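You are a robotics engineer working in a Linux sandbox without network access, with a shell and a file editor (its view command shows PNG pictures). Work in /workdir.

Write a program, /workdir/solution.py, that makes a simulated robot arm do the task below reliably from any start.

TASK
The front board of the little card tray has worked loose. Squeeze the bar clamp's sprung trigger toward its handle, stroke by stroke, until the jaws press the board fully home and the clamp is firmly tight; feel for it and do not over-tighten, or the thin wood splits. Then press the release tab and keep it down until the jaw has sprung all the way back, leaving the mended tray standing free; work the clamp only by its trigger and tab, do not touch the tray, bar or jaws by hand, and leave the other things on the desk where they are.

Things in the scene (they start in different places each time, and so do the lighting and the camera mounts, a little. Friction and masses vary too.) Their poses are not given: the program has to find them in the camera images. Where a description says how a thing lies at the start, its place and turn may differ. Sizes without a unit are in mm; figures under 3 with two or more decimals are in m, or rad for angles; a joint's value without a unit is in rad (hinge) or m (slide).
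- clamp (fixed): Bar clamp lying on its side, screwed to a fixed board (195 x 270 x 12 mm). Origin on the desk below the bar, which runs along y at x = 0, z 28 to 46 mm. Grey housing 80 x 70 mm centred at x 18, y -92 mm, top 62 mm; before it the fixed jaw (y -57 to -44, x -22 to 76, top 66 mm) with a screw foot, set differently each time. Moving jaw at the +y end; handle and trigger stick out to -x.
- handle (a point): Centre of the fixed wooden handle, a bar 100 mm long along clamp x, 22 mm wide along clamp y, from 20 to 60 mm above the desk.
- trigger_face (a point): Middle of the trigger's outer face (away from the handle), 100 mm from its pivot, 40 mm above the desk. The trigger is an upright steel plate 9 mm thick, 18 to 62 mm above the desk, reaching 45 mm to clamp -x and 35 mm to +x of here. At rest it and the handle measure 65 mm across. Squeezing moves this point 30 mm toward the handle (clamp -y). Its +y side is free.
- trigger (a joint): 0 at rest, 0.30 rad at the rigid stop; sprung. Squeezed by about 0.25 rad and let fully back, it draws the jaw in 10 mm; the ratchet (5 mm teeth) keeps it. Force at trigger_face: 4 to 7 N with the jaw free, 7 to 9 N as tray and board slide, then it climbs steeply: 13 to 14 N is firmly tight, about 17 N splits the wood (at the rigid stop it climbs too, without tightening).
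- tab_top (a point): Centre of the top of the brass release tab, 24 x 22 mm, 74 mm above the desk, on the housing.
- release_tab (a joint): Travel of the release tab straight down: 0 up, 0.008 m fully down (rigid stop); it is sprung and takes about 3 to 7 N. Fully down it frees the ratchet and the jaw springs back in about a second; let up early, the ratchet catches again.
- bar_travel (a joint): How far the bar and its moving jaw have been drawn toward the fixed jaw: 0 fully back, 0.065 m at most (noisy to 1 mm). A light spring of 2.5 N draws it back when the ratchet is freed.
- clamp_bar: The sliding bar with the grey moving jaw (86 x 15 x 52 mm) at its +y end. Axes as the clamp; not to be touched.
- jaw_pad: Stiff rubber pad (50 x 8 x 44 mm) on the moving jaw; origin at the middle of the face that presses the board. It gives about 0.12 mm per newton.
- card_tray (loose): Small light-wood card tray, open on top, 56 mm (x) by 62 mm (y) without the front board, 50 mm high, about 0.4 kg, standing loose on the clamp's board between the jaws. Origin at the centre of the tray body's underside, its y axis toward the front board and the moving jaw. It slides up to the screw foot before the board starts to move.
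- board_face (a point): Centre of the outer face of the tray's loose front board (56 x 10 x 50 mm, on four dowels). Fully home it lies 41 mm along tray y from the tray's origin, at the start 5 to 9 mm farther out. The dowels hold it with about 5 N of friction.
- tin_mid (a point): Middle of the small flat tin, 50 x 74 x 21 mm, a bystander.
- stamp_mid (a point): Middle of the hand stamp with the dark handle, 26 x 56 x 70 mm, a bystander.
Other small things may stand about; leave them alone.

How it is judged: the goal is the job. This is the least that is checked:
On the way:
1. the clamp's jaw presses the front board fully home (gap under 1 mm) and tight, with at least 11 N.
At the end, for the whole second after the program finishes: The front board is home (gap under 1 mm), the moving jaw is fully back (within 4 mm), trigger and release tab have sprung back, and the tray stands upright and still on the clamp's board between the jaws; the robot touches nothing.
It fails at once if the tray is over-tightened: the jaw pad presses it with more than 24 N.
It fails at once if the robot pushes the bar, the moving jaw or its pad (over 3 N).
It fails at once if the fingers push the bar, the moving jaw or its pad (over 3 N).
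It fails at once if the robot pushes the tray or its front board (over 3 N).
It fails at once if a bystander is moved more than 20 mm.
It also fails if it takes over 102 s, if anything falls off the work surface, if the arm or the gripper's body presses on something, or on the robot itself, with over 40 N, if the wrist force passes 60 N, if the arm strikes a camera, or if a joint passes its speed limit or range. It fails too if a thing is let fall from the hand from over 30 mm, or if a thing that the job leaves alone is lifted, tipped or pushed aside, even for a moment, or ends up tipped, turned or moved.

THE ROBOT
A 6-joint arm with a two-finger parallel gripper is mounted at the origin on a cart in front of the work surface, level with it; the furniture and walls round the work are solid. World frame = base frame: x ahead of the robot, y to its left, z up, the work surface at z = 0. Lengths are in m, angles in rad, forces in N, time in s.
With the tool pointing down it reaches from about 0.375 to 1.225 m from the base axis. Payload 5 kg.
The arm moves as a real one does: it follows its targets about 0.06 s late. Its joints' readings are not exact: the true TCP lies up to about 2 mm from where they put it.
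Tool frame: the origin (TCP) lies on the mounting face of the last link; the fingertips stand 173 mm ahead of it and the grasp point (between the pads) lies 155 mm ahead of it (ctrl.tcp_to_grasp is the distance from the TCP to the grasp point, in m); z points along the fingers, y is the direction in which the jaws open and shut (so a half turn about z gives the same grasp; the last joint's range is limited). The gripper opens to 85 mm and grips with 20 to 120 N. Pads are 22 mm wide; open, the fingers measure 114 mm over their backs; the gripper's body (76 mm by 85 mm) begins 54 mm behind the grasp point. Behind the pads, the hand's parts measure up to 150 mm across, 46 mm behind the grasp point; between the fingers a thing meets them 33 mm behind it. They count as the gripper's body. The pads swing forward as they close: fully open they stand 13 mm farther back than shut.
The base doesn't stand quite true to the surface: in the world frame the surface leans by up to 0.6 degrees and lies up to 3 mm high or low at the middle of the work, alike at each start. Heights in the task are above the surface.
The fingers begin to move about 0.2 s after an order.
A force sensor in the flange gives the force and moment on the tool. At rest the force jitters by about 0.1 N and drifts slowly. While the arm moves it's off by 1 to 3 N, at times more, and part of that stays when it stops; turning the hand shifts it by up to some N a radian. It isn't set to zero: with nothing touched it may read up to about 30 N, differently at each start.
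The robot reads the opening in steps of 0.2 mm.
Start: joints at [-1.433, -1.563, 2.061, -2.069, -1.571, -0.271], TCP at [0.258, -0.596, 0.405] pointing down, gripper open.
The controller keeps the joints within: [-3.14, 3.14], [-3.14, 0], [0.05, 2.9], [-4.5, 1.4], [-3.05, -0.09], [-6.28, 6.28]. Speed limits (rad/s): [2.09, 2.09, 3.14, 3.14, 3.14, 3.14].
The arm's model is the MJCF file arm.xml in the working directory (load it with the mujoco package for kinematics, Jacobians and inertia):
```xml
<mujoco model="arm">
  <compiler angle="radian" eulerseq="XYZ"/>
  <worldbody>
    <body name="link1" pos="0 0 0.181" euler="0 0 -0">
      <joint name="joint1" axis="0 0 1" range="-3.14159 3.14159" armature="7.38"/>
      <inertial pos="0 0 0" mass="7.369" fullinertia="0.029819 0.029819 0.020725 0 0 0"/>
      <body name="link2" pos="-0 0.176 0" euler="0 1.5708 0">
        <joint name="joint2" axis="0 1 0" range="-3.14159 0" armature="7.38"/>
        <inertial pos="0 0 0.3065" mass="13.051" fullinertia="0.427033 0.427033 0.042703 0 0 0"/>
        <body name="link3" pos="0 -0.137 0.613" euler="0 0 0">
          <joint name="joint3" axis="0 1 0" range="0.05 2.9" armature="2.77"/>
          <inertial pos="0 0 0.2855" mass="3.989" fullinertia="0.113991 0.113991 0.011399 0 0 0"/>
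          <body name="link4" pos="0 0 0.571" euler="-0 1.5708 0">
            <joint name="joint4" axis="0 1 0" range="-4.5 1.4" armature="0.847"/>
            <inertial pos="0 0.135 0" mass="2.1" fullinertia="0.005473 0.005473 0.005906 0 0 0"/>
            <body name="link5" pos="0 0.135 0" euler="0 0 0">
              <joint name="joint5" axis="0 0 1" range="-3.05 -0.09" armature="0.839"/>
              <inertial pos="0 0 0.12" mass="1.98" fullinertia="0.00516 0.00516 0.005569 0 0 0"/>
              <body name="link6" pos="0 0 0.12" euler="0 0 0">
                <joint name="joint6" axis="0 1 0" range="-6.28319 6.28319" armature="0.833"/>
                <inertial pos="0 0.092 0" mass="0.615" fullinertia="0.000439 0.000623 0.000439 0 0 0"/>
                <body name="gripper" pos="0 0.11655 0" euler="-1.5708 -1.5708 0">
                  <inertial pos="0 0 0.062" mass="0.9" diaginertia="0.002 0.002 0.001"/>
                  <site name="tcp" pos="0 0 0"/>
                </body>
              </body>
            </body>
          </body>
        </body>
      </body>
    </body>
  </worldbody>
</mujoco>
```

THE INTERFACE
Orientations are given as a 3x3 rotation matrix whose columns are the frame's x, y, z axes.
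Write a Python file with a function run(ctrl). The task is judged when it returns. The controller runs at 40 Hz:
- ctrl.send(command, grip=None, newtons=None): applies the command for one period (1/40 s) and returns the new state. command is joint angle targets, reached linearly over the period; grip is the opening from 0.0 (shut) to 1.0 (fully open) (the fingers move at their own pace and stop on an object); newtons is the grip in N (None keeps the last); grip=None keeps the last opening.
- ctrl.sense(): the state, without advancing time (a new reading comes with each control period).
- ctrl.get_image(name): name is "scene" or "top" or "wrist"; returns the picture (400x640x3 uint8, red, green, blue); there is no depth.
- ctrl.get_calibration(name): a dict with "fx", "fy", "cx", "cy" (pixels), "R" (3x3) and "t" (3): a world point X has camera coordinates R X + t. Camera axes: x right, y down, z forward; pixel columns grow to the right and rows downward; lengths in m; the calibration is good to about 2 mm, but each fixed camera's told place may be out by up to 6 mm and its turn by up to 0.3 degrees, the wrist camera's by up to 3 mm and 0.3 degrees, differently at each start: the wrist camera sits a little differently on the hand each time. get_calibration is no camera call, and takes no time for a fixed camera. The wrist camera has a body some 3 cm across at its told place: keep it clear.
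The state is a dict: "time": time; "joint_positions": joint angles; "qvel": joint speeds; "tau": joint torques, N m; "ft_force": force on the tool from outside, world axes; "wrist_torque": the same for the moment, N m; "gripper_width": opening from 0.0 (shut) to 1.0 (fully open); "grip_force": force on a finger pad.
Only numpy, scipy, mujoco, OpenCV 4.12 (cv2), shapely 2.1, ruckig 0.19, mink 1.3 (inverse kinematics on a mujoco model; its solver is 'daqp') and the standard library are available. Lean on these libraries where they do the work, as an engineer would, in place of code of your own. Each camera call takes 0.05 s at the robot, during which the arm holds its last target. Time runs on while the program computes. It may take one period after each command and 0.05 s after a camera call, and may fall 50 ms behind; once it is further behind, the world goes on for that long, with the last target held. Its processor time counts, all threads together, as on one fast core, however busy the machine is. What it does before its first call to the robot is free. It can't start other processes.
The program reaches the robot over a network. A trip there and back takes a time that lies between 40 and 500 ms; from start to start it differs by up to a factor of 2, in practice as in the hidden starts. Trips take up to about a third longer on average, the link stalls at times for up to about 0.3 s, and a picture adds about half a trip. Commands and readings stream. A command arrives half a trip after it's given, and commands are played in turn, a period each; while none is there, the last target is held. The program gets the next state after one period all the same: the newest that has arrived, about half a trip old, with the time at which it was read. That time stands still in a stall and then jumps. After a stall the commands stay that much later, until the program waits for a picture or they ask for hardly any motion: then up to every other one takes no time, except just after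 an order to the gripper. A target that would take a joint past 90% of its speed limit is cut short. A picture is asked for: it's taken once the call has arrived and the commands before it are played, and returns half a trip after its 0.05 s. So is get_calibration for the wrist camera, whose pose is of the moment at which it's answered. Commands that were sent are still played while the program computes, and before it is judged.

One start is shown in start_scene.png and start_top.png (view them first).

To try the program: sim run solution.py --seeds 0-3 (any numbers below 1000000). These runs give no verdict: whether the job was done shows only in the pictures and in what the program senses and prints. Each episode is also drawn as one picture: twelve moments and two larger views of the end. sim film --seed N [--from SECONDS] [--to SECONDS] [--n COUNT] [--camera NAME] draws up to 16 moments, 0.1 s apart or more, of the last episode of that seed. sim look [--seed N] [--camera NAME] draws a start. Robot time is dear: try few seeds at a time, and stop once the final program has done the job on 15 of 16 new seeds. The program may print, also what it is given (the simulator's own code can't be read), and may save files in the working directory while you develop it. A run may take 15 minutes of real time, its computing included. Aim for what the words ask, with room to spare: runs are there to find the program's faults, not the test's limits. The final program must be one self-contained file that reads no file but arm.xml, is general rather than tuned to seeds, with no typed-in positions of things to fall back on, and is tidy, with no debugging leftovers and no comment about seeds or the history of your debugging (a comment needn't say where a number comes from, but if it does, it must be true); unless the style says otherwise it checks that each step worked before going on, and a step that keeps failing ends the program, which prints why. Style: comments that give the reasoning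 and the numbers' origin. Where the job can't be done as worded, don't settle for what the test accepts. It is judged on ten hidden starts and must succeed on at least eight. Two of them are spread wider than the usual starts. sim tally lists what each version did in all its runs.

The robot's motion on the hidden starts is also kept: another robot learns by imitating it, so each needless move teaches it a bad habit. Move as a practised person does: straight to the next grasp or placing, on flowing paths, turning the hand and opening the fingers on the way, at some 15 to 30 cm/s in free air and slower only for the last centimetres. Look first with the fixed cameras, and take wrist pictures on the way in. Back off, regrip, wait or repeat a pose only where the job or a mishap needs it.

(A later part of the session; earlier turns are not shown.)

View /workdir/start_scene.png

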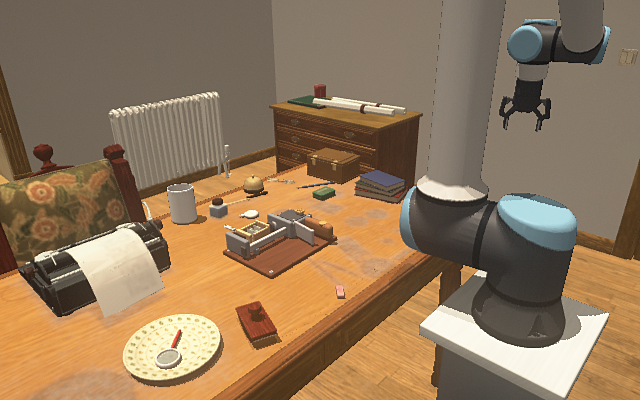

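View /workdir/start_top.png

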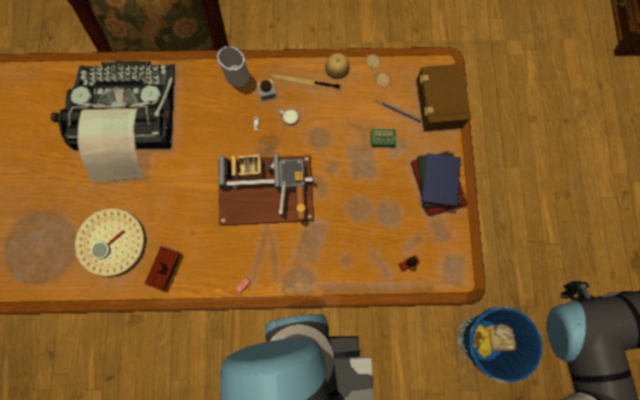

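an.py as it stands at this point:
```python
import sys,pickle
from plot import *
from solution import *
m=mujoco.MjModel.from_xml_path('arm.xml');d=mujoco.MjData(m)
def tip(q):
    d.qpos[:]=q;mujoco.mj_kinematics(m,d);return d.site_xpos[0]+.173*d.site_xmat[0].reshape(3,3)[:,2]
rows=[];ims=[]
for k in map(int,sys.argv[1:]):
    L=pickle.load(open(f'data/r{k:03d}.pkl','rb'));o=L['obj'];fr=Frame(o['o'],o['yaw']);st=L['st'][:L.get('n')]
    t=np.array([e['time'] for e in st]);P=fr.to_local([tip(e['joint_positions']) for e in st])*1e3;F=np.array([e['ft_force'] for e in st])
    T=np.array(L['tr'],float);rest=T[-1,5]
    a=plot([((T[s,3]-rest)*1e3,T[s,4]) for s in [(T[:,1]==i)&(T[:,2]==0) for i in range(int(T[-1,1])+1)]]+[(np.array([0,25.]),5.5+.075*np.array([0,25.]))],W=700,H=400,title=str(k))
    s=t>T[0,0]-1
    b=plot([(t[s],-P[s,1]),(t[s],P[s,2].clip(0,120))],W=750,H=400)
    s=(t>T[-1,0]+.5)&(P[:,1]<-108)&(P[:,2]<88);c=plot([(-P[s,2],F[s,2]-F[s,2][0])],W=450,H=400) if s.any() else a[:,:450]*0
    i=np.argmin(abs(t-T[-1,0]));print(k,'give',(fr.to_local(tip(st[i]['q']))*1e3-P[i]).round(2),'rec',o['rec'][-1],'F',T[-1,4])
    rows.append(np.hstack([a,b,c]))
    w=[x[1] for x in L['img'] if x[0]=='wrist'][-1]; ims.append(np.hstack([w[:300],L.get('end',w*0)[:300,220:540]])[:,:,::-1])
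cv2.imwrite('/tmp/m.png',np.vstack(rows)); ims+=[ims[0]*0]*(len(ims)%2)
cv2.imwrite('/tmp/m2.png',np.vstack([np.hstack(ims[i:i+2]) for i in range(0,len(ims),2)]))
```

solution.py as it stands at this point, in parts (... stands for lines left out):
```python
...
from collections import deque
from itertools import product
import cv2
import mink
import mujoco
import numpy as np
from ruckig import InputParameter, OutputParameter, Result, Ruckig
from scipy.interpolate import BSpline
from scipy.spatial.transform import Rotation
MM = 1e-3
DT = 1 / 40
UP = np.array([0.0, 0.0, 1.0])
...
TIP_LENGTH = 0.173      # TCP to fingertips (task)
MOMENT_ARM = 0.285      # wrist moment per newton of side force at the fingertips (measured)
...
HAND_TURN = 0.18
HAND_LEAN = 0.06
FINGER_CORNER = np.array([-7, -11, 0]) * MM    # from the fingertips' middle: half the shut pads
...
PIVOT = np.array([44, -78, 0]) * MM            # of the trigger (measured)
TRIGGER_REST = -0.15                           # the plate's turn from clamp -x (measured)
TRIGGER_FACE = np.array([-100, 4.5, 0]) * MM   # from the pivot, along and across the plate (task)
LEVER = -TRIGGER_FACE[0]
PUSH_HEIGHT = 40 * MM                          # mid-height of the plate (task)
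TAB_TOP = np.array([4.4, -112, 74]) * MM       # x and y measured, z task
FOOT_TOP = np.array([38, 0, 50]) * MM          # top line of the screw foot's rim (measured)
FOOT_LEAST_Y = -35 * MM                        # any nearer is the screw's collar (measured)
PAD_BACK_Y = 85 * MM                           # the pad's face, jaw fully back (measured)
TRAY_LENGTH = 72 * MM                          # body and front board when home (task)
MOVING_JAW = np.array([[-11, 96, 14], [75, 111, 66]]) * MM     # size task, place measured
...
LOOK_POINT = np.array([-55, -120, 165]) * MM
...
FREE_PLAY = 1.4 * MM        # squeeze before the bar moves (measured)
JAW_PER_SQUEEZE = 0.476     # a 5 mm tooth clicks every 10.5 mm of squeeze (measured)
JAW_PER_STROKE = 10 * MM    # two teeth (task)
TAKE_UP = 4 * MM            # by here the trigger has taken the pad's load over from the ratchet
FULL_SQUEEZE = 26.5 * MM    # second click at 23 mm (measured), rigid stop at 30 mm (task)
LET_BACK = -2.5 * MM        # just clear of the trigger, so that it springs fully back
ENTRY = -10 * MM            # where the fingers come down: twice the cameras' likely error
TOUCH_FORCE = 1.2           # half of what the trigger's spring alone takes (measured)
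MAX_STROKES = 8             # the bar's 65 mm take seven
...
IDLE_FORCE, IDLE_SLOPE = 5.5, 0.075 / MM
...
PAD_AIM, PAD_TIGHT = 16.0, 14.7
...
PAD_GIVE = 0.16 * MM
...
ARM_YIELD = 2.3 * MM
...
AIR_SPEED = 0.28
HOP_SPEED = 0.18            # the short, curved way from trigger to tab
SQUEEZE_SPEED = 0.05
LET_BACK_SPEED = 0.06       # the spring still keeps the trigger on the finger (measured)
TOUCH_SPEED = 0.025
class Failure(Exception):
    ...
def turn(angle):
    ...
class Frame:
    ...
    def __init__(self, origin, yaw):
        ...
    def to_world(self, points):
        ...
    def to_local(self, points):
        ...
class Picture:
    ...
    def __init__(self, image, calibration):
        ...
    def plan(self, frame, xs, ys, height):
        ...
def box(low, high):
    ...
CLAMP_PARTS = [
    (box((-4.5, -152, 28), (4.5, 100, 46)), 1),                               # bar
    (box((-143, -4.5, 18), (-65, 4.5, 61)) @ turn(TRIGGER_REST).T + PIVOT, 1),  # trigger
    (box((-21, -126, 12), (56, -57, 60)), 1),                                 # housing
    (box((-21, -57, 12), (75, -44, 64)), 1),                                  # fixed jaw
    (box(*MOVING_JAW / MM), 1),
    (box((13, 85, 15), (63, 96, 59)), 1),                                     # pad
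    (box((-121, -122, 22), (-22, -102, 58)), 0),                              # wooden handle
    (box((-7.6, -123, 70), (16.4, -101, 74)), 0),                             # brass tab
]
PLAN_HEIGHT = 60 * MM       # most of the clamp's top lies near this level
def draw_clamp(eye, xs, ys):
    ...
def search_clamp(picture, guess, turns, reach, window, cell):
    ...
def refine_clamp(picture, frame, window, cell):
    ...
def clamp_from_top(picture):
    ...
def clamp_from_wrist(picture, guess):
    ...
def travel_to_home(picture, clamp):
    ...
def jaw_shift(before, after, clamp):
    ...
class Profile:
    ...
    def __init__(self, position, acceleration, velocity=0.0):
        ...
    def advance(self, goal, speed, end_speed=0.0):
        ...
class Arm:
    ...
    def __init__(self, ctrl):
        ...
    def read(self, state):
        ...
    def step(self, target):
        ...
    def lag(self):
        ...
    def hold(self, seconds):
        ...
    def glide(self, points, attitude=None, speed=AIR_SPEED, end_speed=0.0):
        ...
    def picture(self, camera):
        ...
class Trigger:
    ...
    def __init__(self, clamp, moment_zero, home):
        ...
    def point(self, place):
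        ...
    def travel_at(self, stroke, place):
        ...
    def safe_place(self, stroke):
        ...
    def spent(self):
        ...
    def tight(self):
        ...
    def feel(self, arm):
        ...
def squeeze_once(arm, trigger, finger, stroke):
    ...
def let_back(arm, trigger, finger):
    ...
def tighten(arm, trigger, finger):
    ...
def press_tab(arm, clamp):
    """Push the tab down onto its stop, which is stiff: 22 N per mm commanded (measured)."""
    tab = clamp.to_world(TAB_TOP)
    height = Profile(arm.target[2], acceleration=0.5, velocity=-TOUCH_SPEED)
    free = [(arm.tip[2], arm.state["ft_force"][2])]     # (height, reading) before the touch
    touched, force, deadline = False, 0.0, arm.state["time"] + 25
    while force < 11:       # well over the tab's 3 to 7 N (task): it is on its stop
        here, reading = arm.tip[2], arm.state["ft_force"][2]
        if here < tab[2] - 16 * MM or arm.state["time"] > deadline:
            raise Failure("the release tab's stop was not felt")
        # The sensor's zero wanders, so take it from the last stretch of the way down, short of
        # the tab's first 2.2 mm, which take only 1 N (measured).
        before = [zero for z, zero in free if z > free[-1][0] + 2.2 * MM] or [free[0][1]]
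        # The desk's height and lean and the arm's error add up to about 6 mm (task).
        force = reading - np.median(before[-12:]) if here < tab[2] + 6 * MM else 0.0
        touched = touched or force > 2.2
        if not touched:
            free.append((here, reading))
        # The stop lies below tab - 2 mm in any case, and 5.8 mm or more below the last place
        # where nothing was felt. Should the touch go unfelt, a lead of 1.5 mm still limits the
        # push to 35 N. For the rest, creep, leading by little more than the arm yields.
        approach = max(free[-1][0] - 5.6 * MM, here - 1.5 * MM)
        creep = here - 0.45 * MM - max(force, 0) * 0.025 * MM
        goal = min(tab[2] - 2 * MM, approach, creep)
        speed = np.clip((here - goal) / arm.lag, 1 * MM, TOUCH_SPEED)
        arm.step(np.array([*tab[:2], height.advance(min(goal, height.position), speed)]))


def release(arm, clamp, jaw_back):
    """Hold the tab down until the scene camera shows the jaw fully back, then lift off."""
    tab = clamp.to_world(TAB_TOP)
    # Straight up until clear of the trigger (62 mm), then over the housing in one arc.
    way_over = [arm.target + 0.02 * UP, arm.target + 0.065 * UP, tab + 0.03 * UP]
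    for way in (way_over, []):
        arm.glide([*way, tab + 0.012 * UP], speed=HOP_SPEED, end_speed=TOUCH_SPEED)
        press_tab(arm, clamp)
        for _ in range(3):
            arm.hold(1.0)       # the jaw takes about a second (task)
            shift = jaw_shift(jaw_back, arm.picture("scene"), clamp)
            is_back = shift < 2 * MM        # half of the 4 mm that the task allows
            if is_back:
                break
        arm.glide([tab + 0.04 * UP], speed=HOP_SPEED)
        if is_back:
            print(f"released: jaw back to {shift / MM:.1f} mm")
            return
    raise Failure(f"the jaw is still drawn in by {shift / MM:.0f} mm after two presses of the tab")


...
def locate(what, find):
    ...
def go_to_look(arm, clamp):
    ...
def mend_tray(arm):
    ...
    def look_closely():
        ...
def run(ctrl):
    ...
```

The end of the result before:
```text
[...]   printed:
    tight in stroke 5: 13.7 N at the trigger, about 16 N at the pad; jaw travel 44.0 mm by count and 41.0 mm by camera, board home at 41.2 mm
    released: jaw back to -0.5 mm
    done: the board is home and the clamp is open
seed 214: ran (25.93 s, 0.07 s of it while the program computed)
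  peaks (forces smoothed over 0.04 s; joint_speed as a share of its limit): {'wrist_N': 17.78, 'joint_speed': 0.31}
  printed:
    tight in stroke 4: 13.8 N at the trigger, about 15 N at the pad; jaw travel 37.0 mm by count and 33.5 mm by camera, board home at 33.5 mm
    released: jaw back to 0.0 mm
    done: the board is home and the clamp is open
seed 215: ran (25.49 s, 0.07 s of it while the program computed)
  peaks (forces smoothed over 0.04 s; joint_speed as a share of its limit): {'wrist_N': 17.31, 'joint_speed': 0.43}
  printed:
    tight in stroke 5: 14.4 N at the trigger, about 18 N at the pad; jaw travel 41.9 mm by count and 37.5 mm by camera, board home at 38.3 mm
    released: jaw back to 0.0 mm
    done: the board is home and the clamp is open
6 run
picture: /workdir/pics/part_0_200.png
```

```bash
cd /workdir; python - <<'E'
import subprocess,cv2
T={200:20.41,201:18.49,202:18.98,203:19.19,204:22.28,205:19.15,206:20.91,207:18.53,208:22.04,209:21.9,210:19.93,211:20.94,212:19.83,213:20.42,214:25.93,215:25.49}
for s,t in T.items():
    o=subprocess.run(f'sim film --seed {s} --from {t-11:.1f} --to {t-6:.1f} --n 12 --camera wrist',shell=True,capture_output=True,text=True).stdout.split()[-1]
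    print(s,o,cv2.imread(o).shape)
E
sim tally solution.py
```

```text
200 /workdir/pics/part_1_200.png (675, 1200, 3)
201 /workdir/pics/part_2_201.png (675, 1200, 3)
202 /workdir/pics/part_3_202.png (675, 1200, 3)
203 /workdir/pics/part_4_203.png (675, 1200, 3)
204 /workdir/pics/part_5_204.png (675, 1200, 3)
205 /workdir/pics/part_6_205.png (675, 1200, 3)
206 /workdir/pics/part_7_206.png (675, 1200, 3)
207 /workdir/pics/part_8_207.png (675, 1200, 3)
208 /workdir/pics/part_9_208.png (675, 1200, 3)
209 /workdir/pics/part_10_209.png (675, 1200, 3)
210 /workdir/pics/part_11_210.png (675, 1200, 3)
211 /workdir/pics/part_12_211.png (675, 1200, 3)
212 /workdir/pics/part_13_212.png (675, 1200, 3)
213 /workdir/pics/part_14_213.png (675, 1200, 3)
214 /workdir/pics/part_15_214.png (675, 1200, 3)
215 /workdir/pics/part_16_215.png (675, 1200, 3)
version 1, probe0.py: 2 runs, on seeds 0-1; peak wrist force 0 N, highest fall 0 mm, largest shift of a thing to be left alone 0 mm
version 2, probe1.py: 1 runs, on seeds 0; peak wrist force 3 N, highest fall 0 mm, largest shift of a thing to be left alone 0 mm
version 3, probe2.py: 1 runs, on seeds 0; peak wrist force 40 N, highest fall 0 mm, largest shift of a thing to be left alone 0 mm
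version 4, probe3.py: 1 runs, on seeds 0; peak wrist force 19 N, highest fall 0 mm, largest shift of a thing to be left alone 0 mm
version 5, dev.py: 2 runs, on seeds 1-2; peak wrist force 17 N, highest fall 0 mm, largest shift of a thing to be left alone 0 mm
version 6, dev.py: 3 runs, on seeds 3-5; peak wrist force 58 N, highest fall 0 mm, largest shift of a thing to be left alone 0 mm
version 7, dev.py: 4 runs, on seeds 6-9; peak wrist force 23 N, highest fall 0 mm, largest shift of a thing to be left alone 0 mm
version 8, dev.py: 1 runs, on seeds 10; peak wrist force 21 N, highest fall 0 mm, largest shift of a thing to be left alone 0 mm
version 9, solution.py as it stands: 16 runs, on seeds 200-215; peak wrist force 23 N, highest fall 0 mm, largest shift of a thing to be left alone 0 mm
```

```bash
cd /workdir; python - <<'E'
import cv2,numpy as np
rows=[]
for i in range(16):
    im=cv2.imread(f'pics/part_{i+1}_{200+i}.png')
    t=[im[r*225:r*225+130,c*300+190:c*300+300] for r in range(3) for c in range(4)]
    rows.append(np.hstack([t[k] for k in (2,4,6,7,8,10)]))
m=np.hstack([np.vstack(rows[:8]),np.zeros((1040,10,3),np.uint8),np.vstack(rows[8:])])
cv2.imwrite('/tmp/m.png',cv2.resize(m,None,fx=1.5,fy=1.5,interpolation=cv2.INTER_CUBIC))
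e=[cv2.imread(f)[675:,:] for f in [sorted(__import__('glob').glob(f'pics/film_*_{200+i}.png'))[-1] for i in range(16)]]
e=[np.hstack([x[:300,140:500],cv2.resize(x[130:330,720:940],(330,300))]) for x in e]+[np.zeros((300,690,3),np.uint8)]*2
cv2.imwrite('/tmp/m2.png',np.vstack([np.hstack(e[i:i+3]) for i in range(0,18,3)]))
E
```

View /tmp/m.png

View /tmp/m2.png

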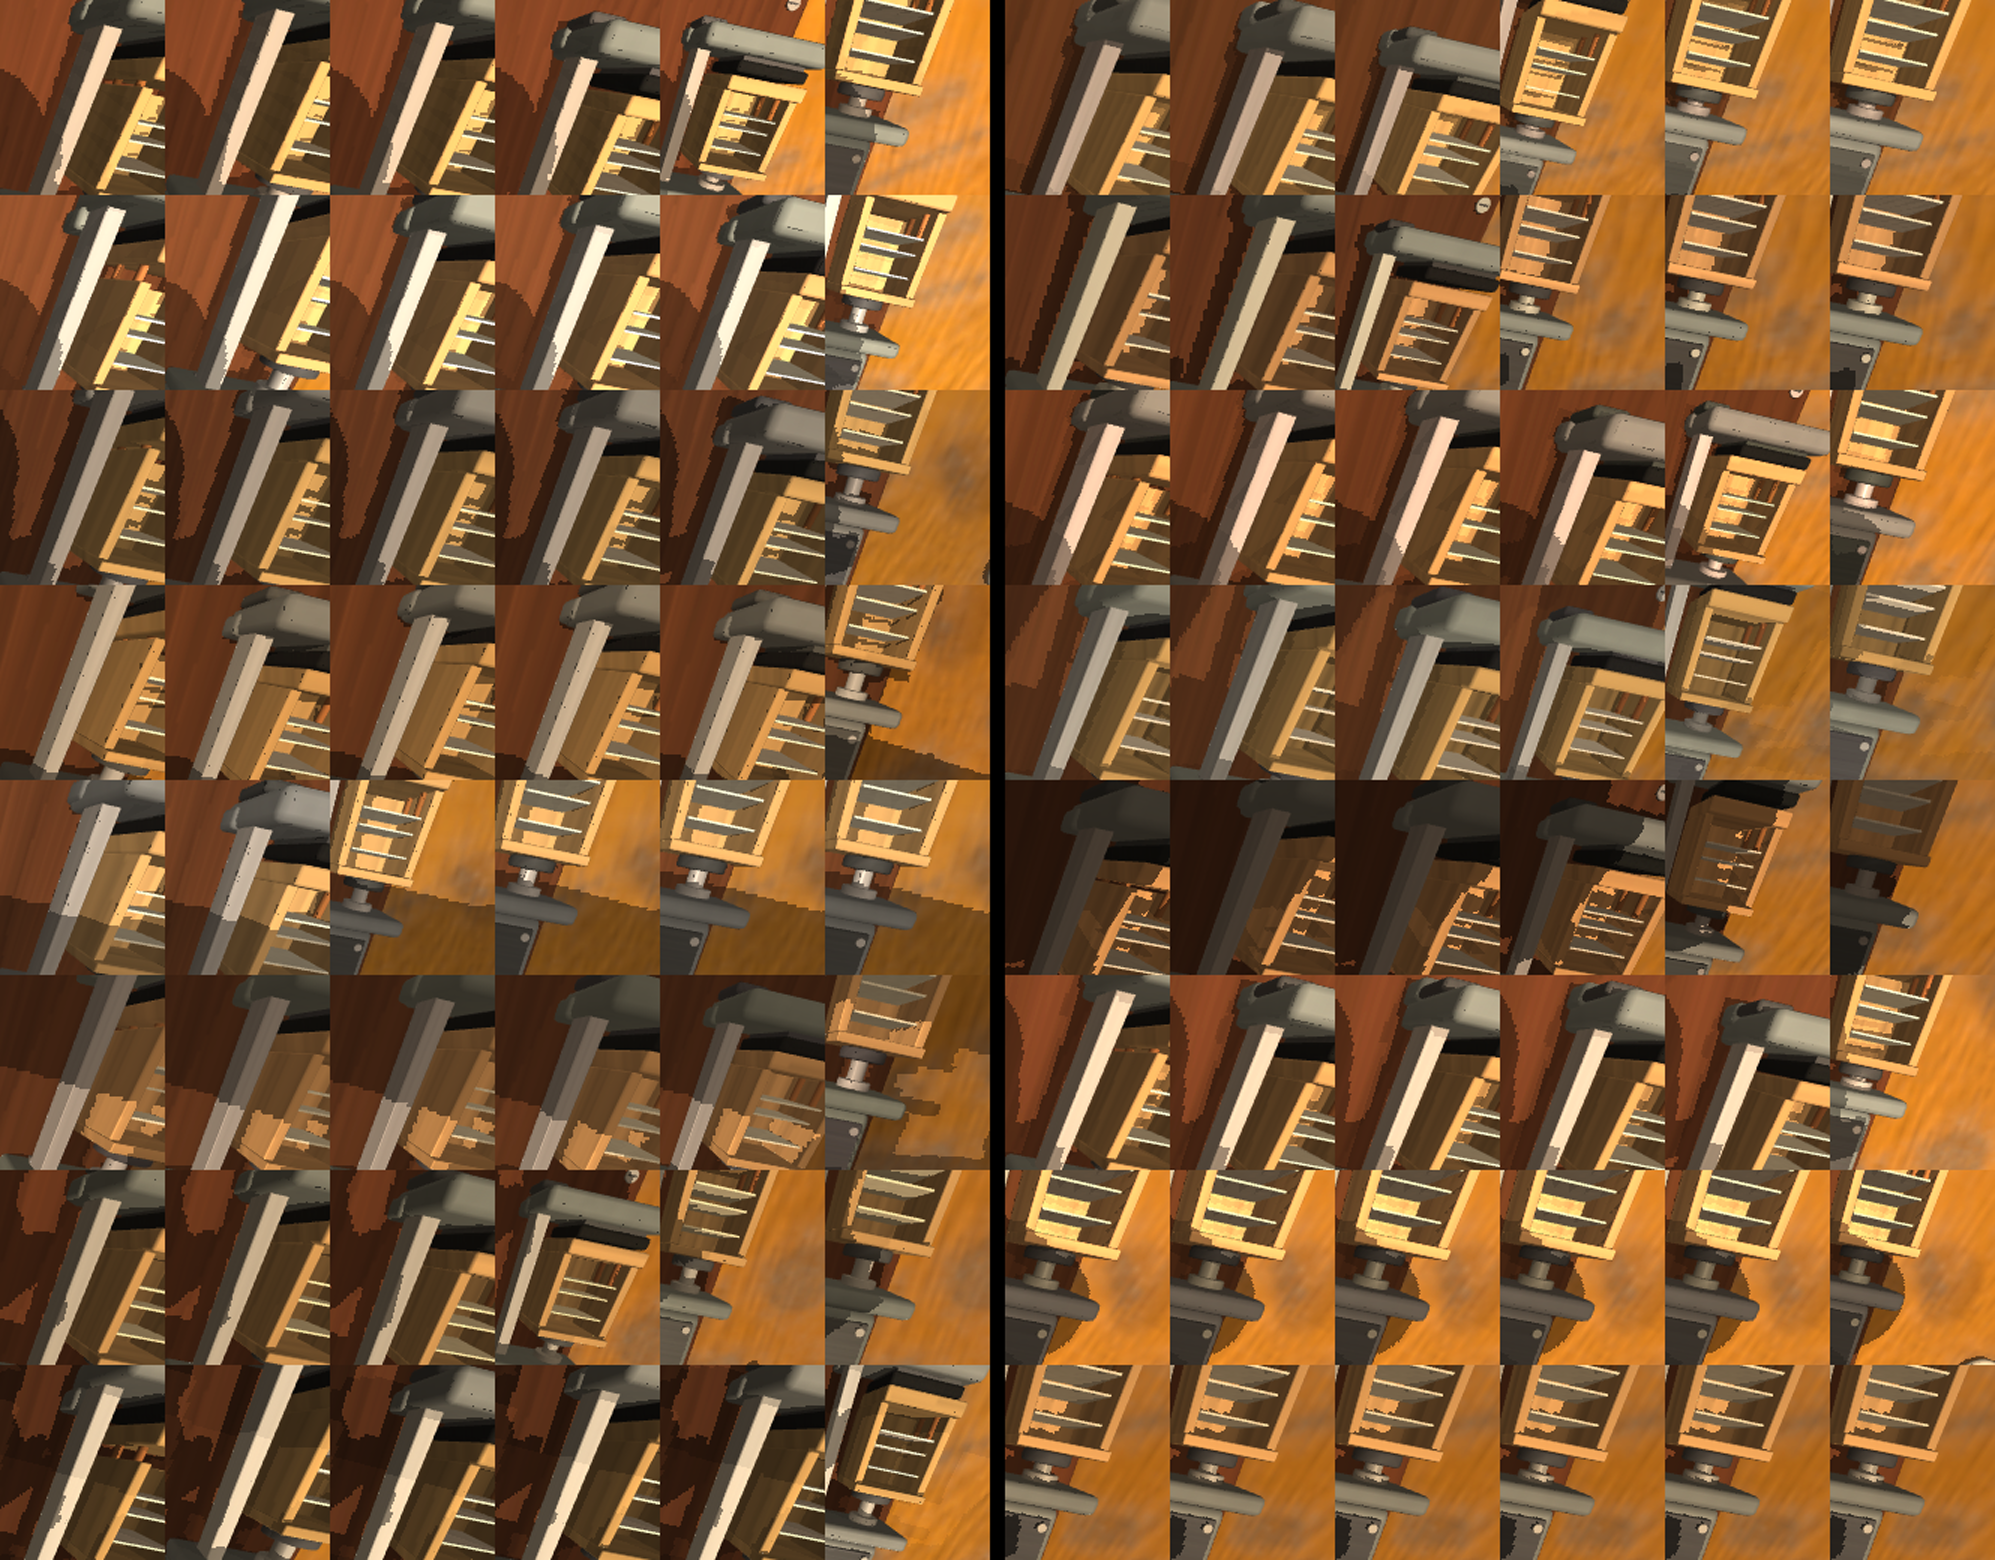

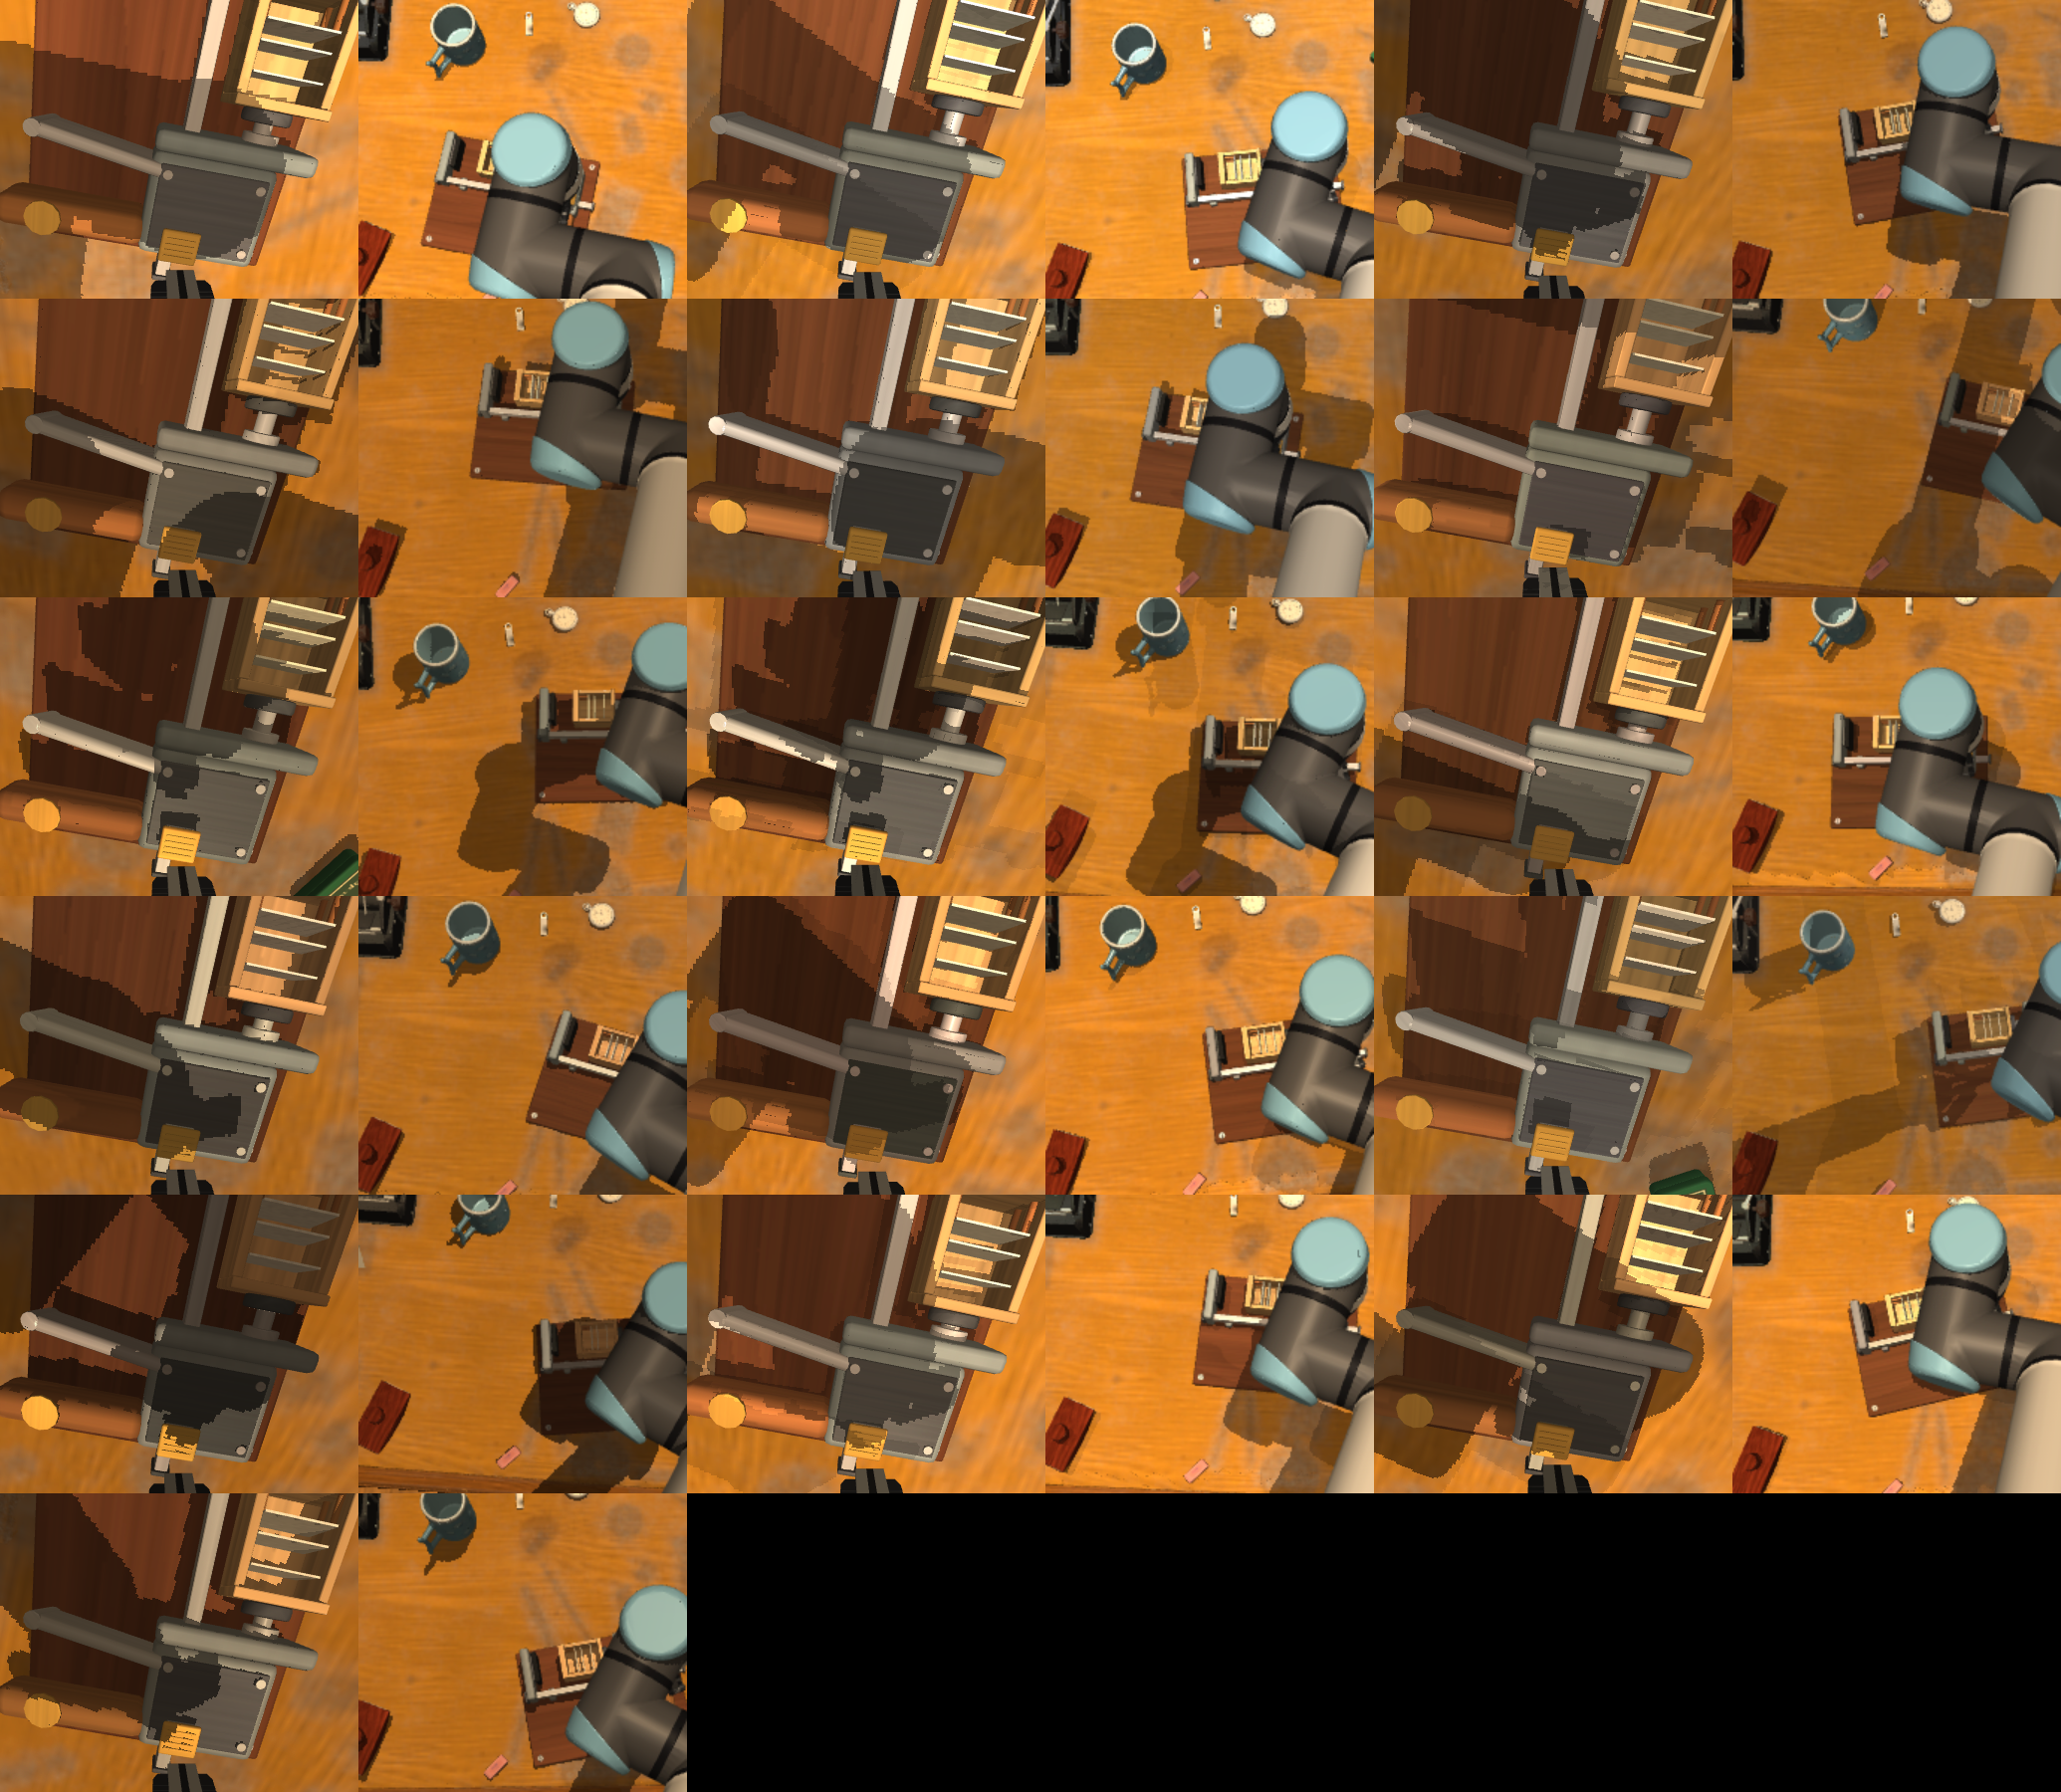

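```bash
cd /workdir; a=$(sim film --seed 214 --from 10 --to 25 --n 16 --camera wrist | awk '{print $NF}'); b=$(sim film --seed 215 --from 10 --to 25 --n 16 --camera wrist| awk '{print $NF}'); python -c "
import cv2,numpy as np
cv2.imwrite('/tmp/m.png',np.vstack([cv2.imread('$a'),cv2.imread('$b')]))"
```

View /tmp/m.png

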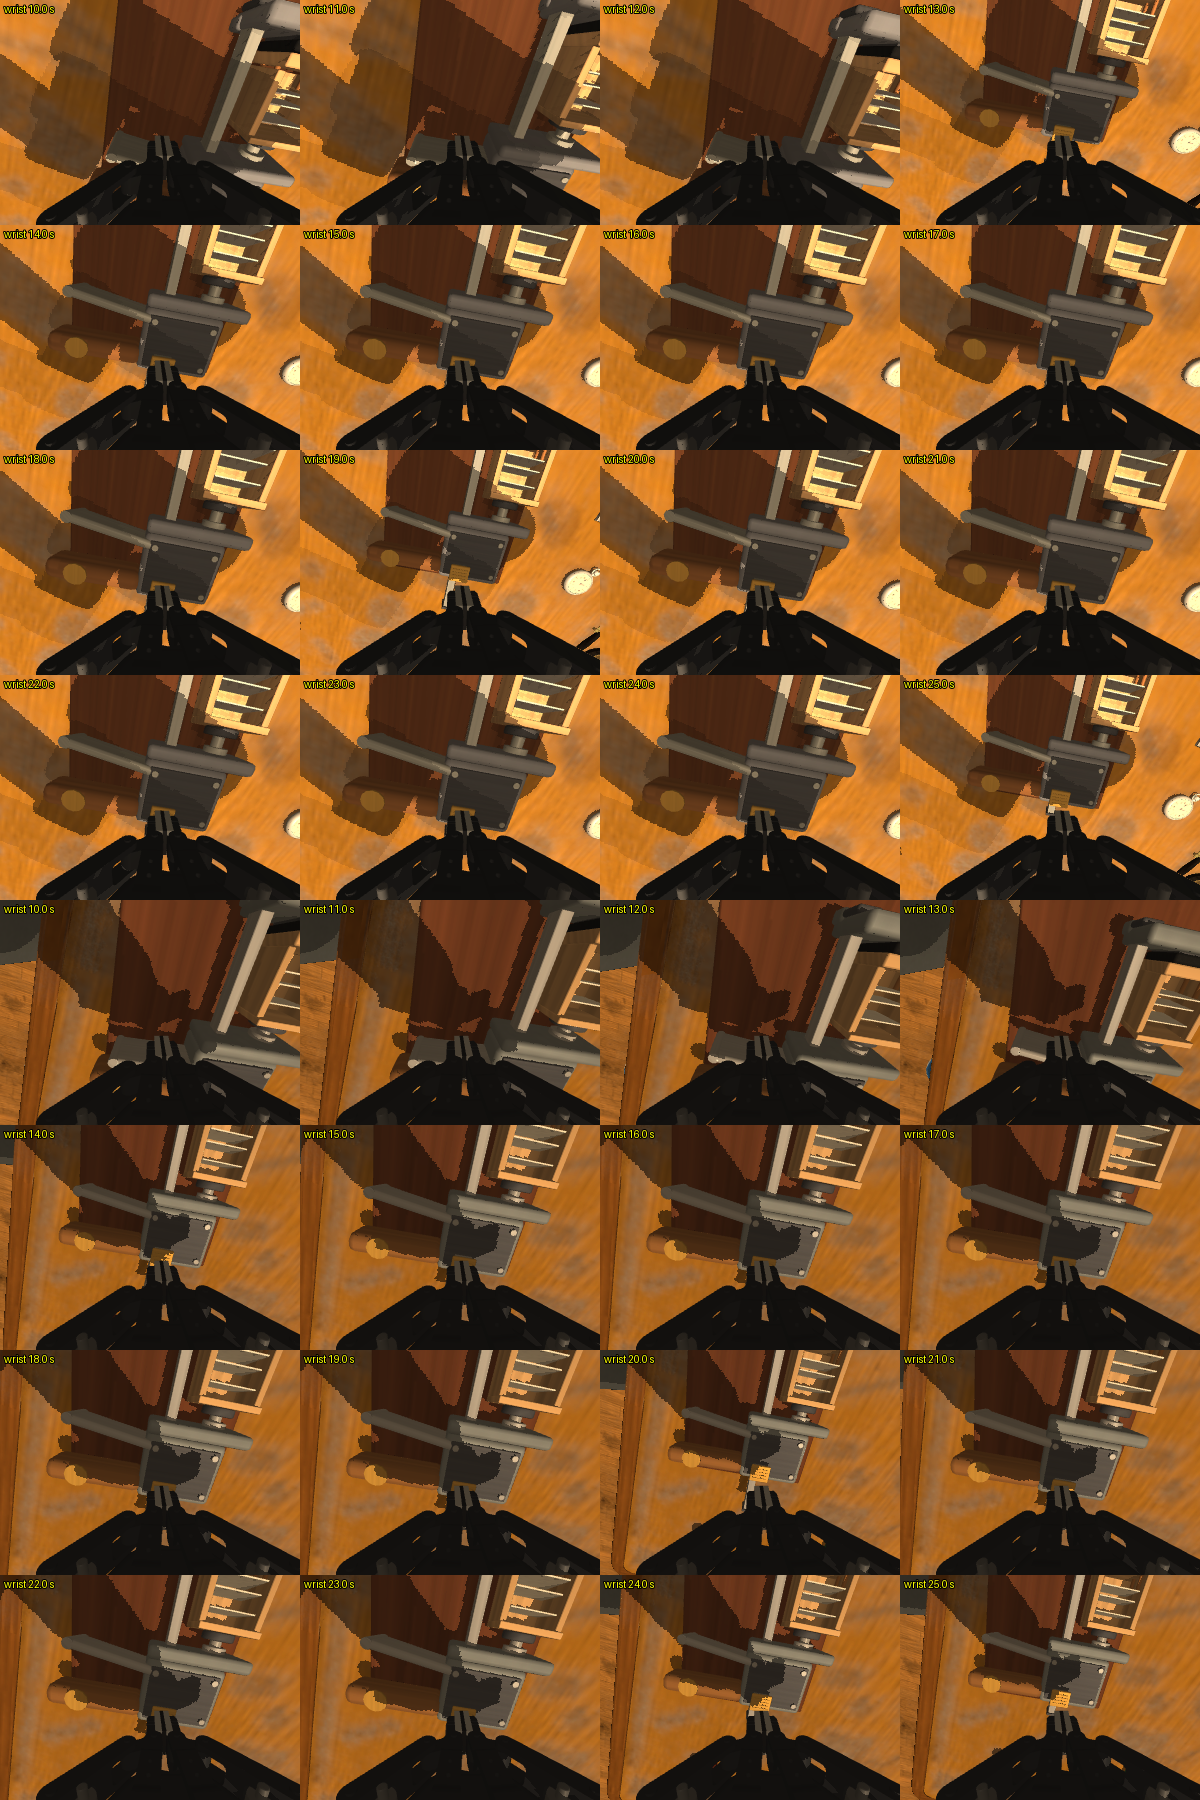

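```bash
cd /workdir; python - <<'E'
s=open('solution.py').read()
def rep(a,b):
    global s
    assert s.count(a)==1,a
    s=s.replace(a,b)
rep("""    touched, force, deadline = False, 0.0, arm.state["time"] + 25
    while force < 11:       # well over the tab's 3 to 7 N (task): it is on its stop
""","""    touched, pawl_height, deadline = False, -np.inf, arm.state["time"] + 25
    while True:
""")
rep("""        # The stop lies below tab - 2 mm""","""        # The tab takes 3 to 7 N (task), but more in the 2.6 mm where it lifts a pawl that is
        # holding the clamp tight (measured). So 11 N means the stop only beyond that stretch.
        if force > 3.2 and pawl_height == -np.inf:
            pawl_height = here
        if force > (11 if here < pawl_height - 4 * MM else 25):
            return
        # The stop lies below tab - 2 mm""")
rep("""            return
    raise Failure(f"the jaw is still drawn in by {shift / MM:.0f} mm after two presses of the tab")""","""            return
        print(f"the jaw is still drawn in by {shift / MM:.0f} mm")
    raise Failure("two presses of the tab did not free the jaw")""")
open('solution.py','w').write(s)
E
cat solution.py hook.py > dev.py; sim run dev.py --seeds 214-215; python an.py 10 11
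```

View /tmp/m.png

```text
seed 214: ran (20.72 s, 0.08 s of it while the program computed)
  peaks (forces smoothed over 0.04 s; joint_speed as a share of its limit): {'wrist_N': 15.88, 'joint_speed': 0.31}
  printed:
    tight in stroke 4: 13.9 N at the trigger, about 15 N at the pad; jaw travel 37.1 mm by count and 33.5 mm by camera, board home at 33.5 mm
    released: jaw back to 0.0 mm
    done: the board is home and the clamp is open
    lag 0.19 rest [0.1 0.6] pose [0.608 0.129 0.   ] 0.19 t 18.2167
    log 11
seed 215: ran (21.35 s, 0.07 s of it while the program computed)
  peaks (forces smoothed over 0.04 s; joint_speed as a share of its limit): {'wrist_N': 21.8, 'joint_speed': 0.43}
  printed:
    tight in stroke 5: 14.4 N at the trigger, about 18 N at the pad; jaw travel 41.9 mm by count and 37.5 mm by camera, board home at 38.3 mm
    released: jaw back to 0.0 mm
    done: the board is home and the clamp is open
    lag 0.18 rest [-0.2  0.6] pose [0.478 0.024 0.   ] 0.17 t 18.875
    log 10
seed 214 drawn, picture: /workdir/pics/film_33_214.png
seed 215 drawn, picture: /workdir/pics/film_33_215.png
2 run
10 give [0.96 4.34 0.11] rec (np.float64(0.04146146263250123), [np.float64(16.5760450654842), np.float64(15.701234759148283), np.float64(14.094935590008992)]) F 4.315924639370335
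11 give [1.08 5.25 0.04] rec (np.float64(0.03595529667425036), [np.float64(10.86507434316003), np.float64(9.187791039126305), np.float64(4.300811662388306)]) F 1.4787589132760743
```

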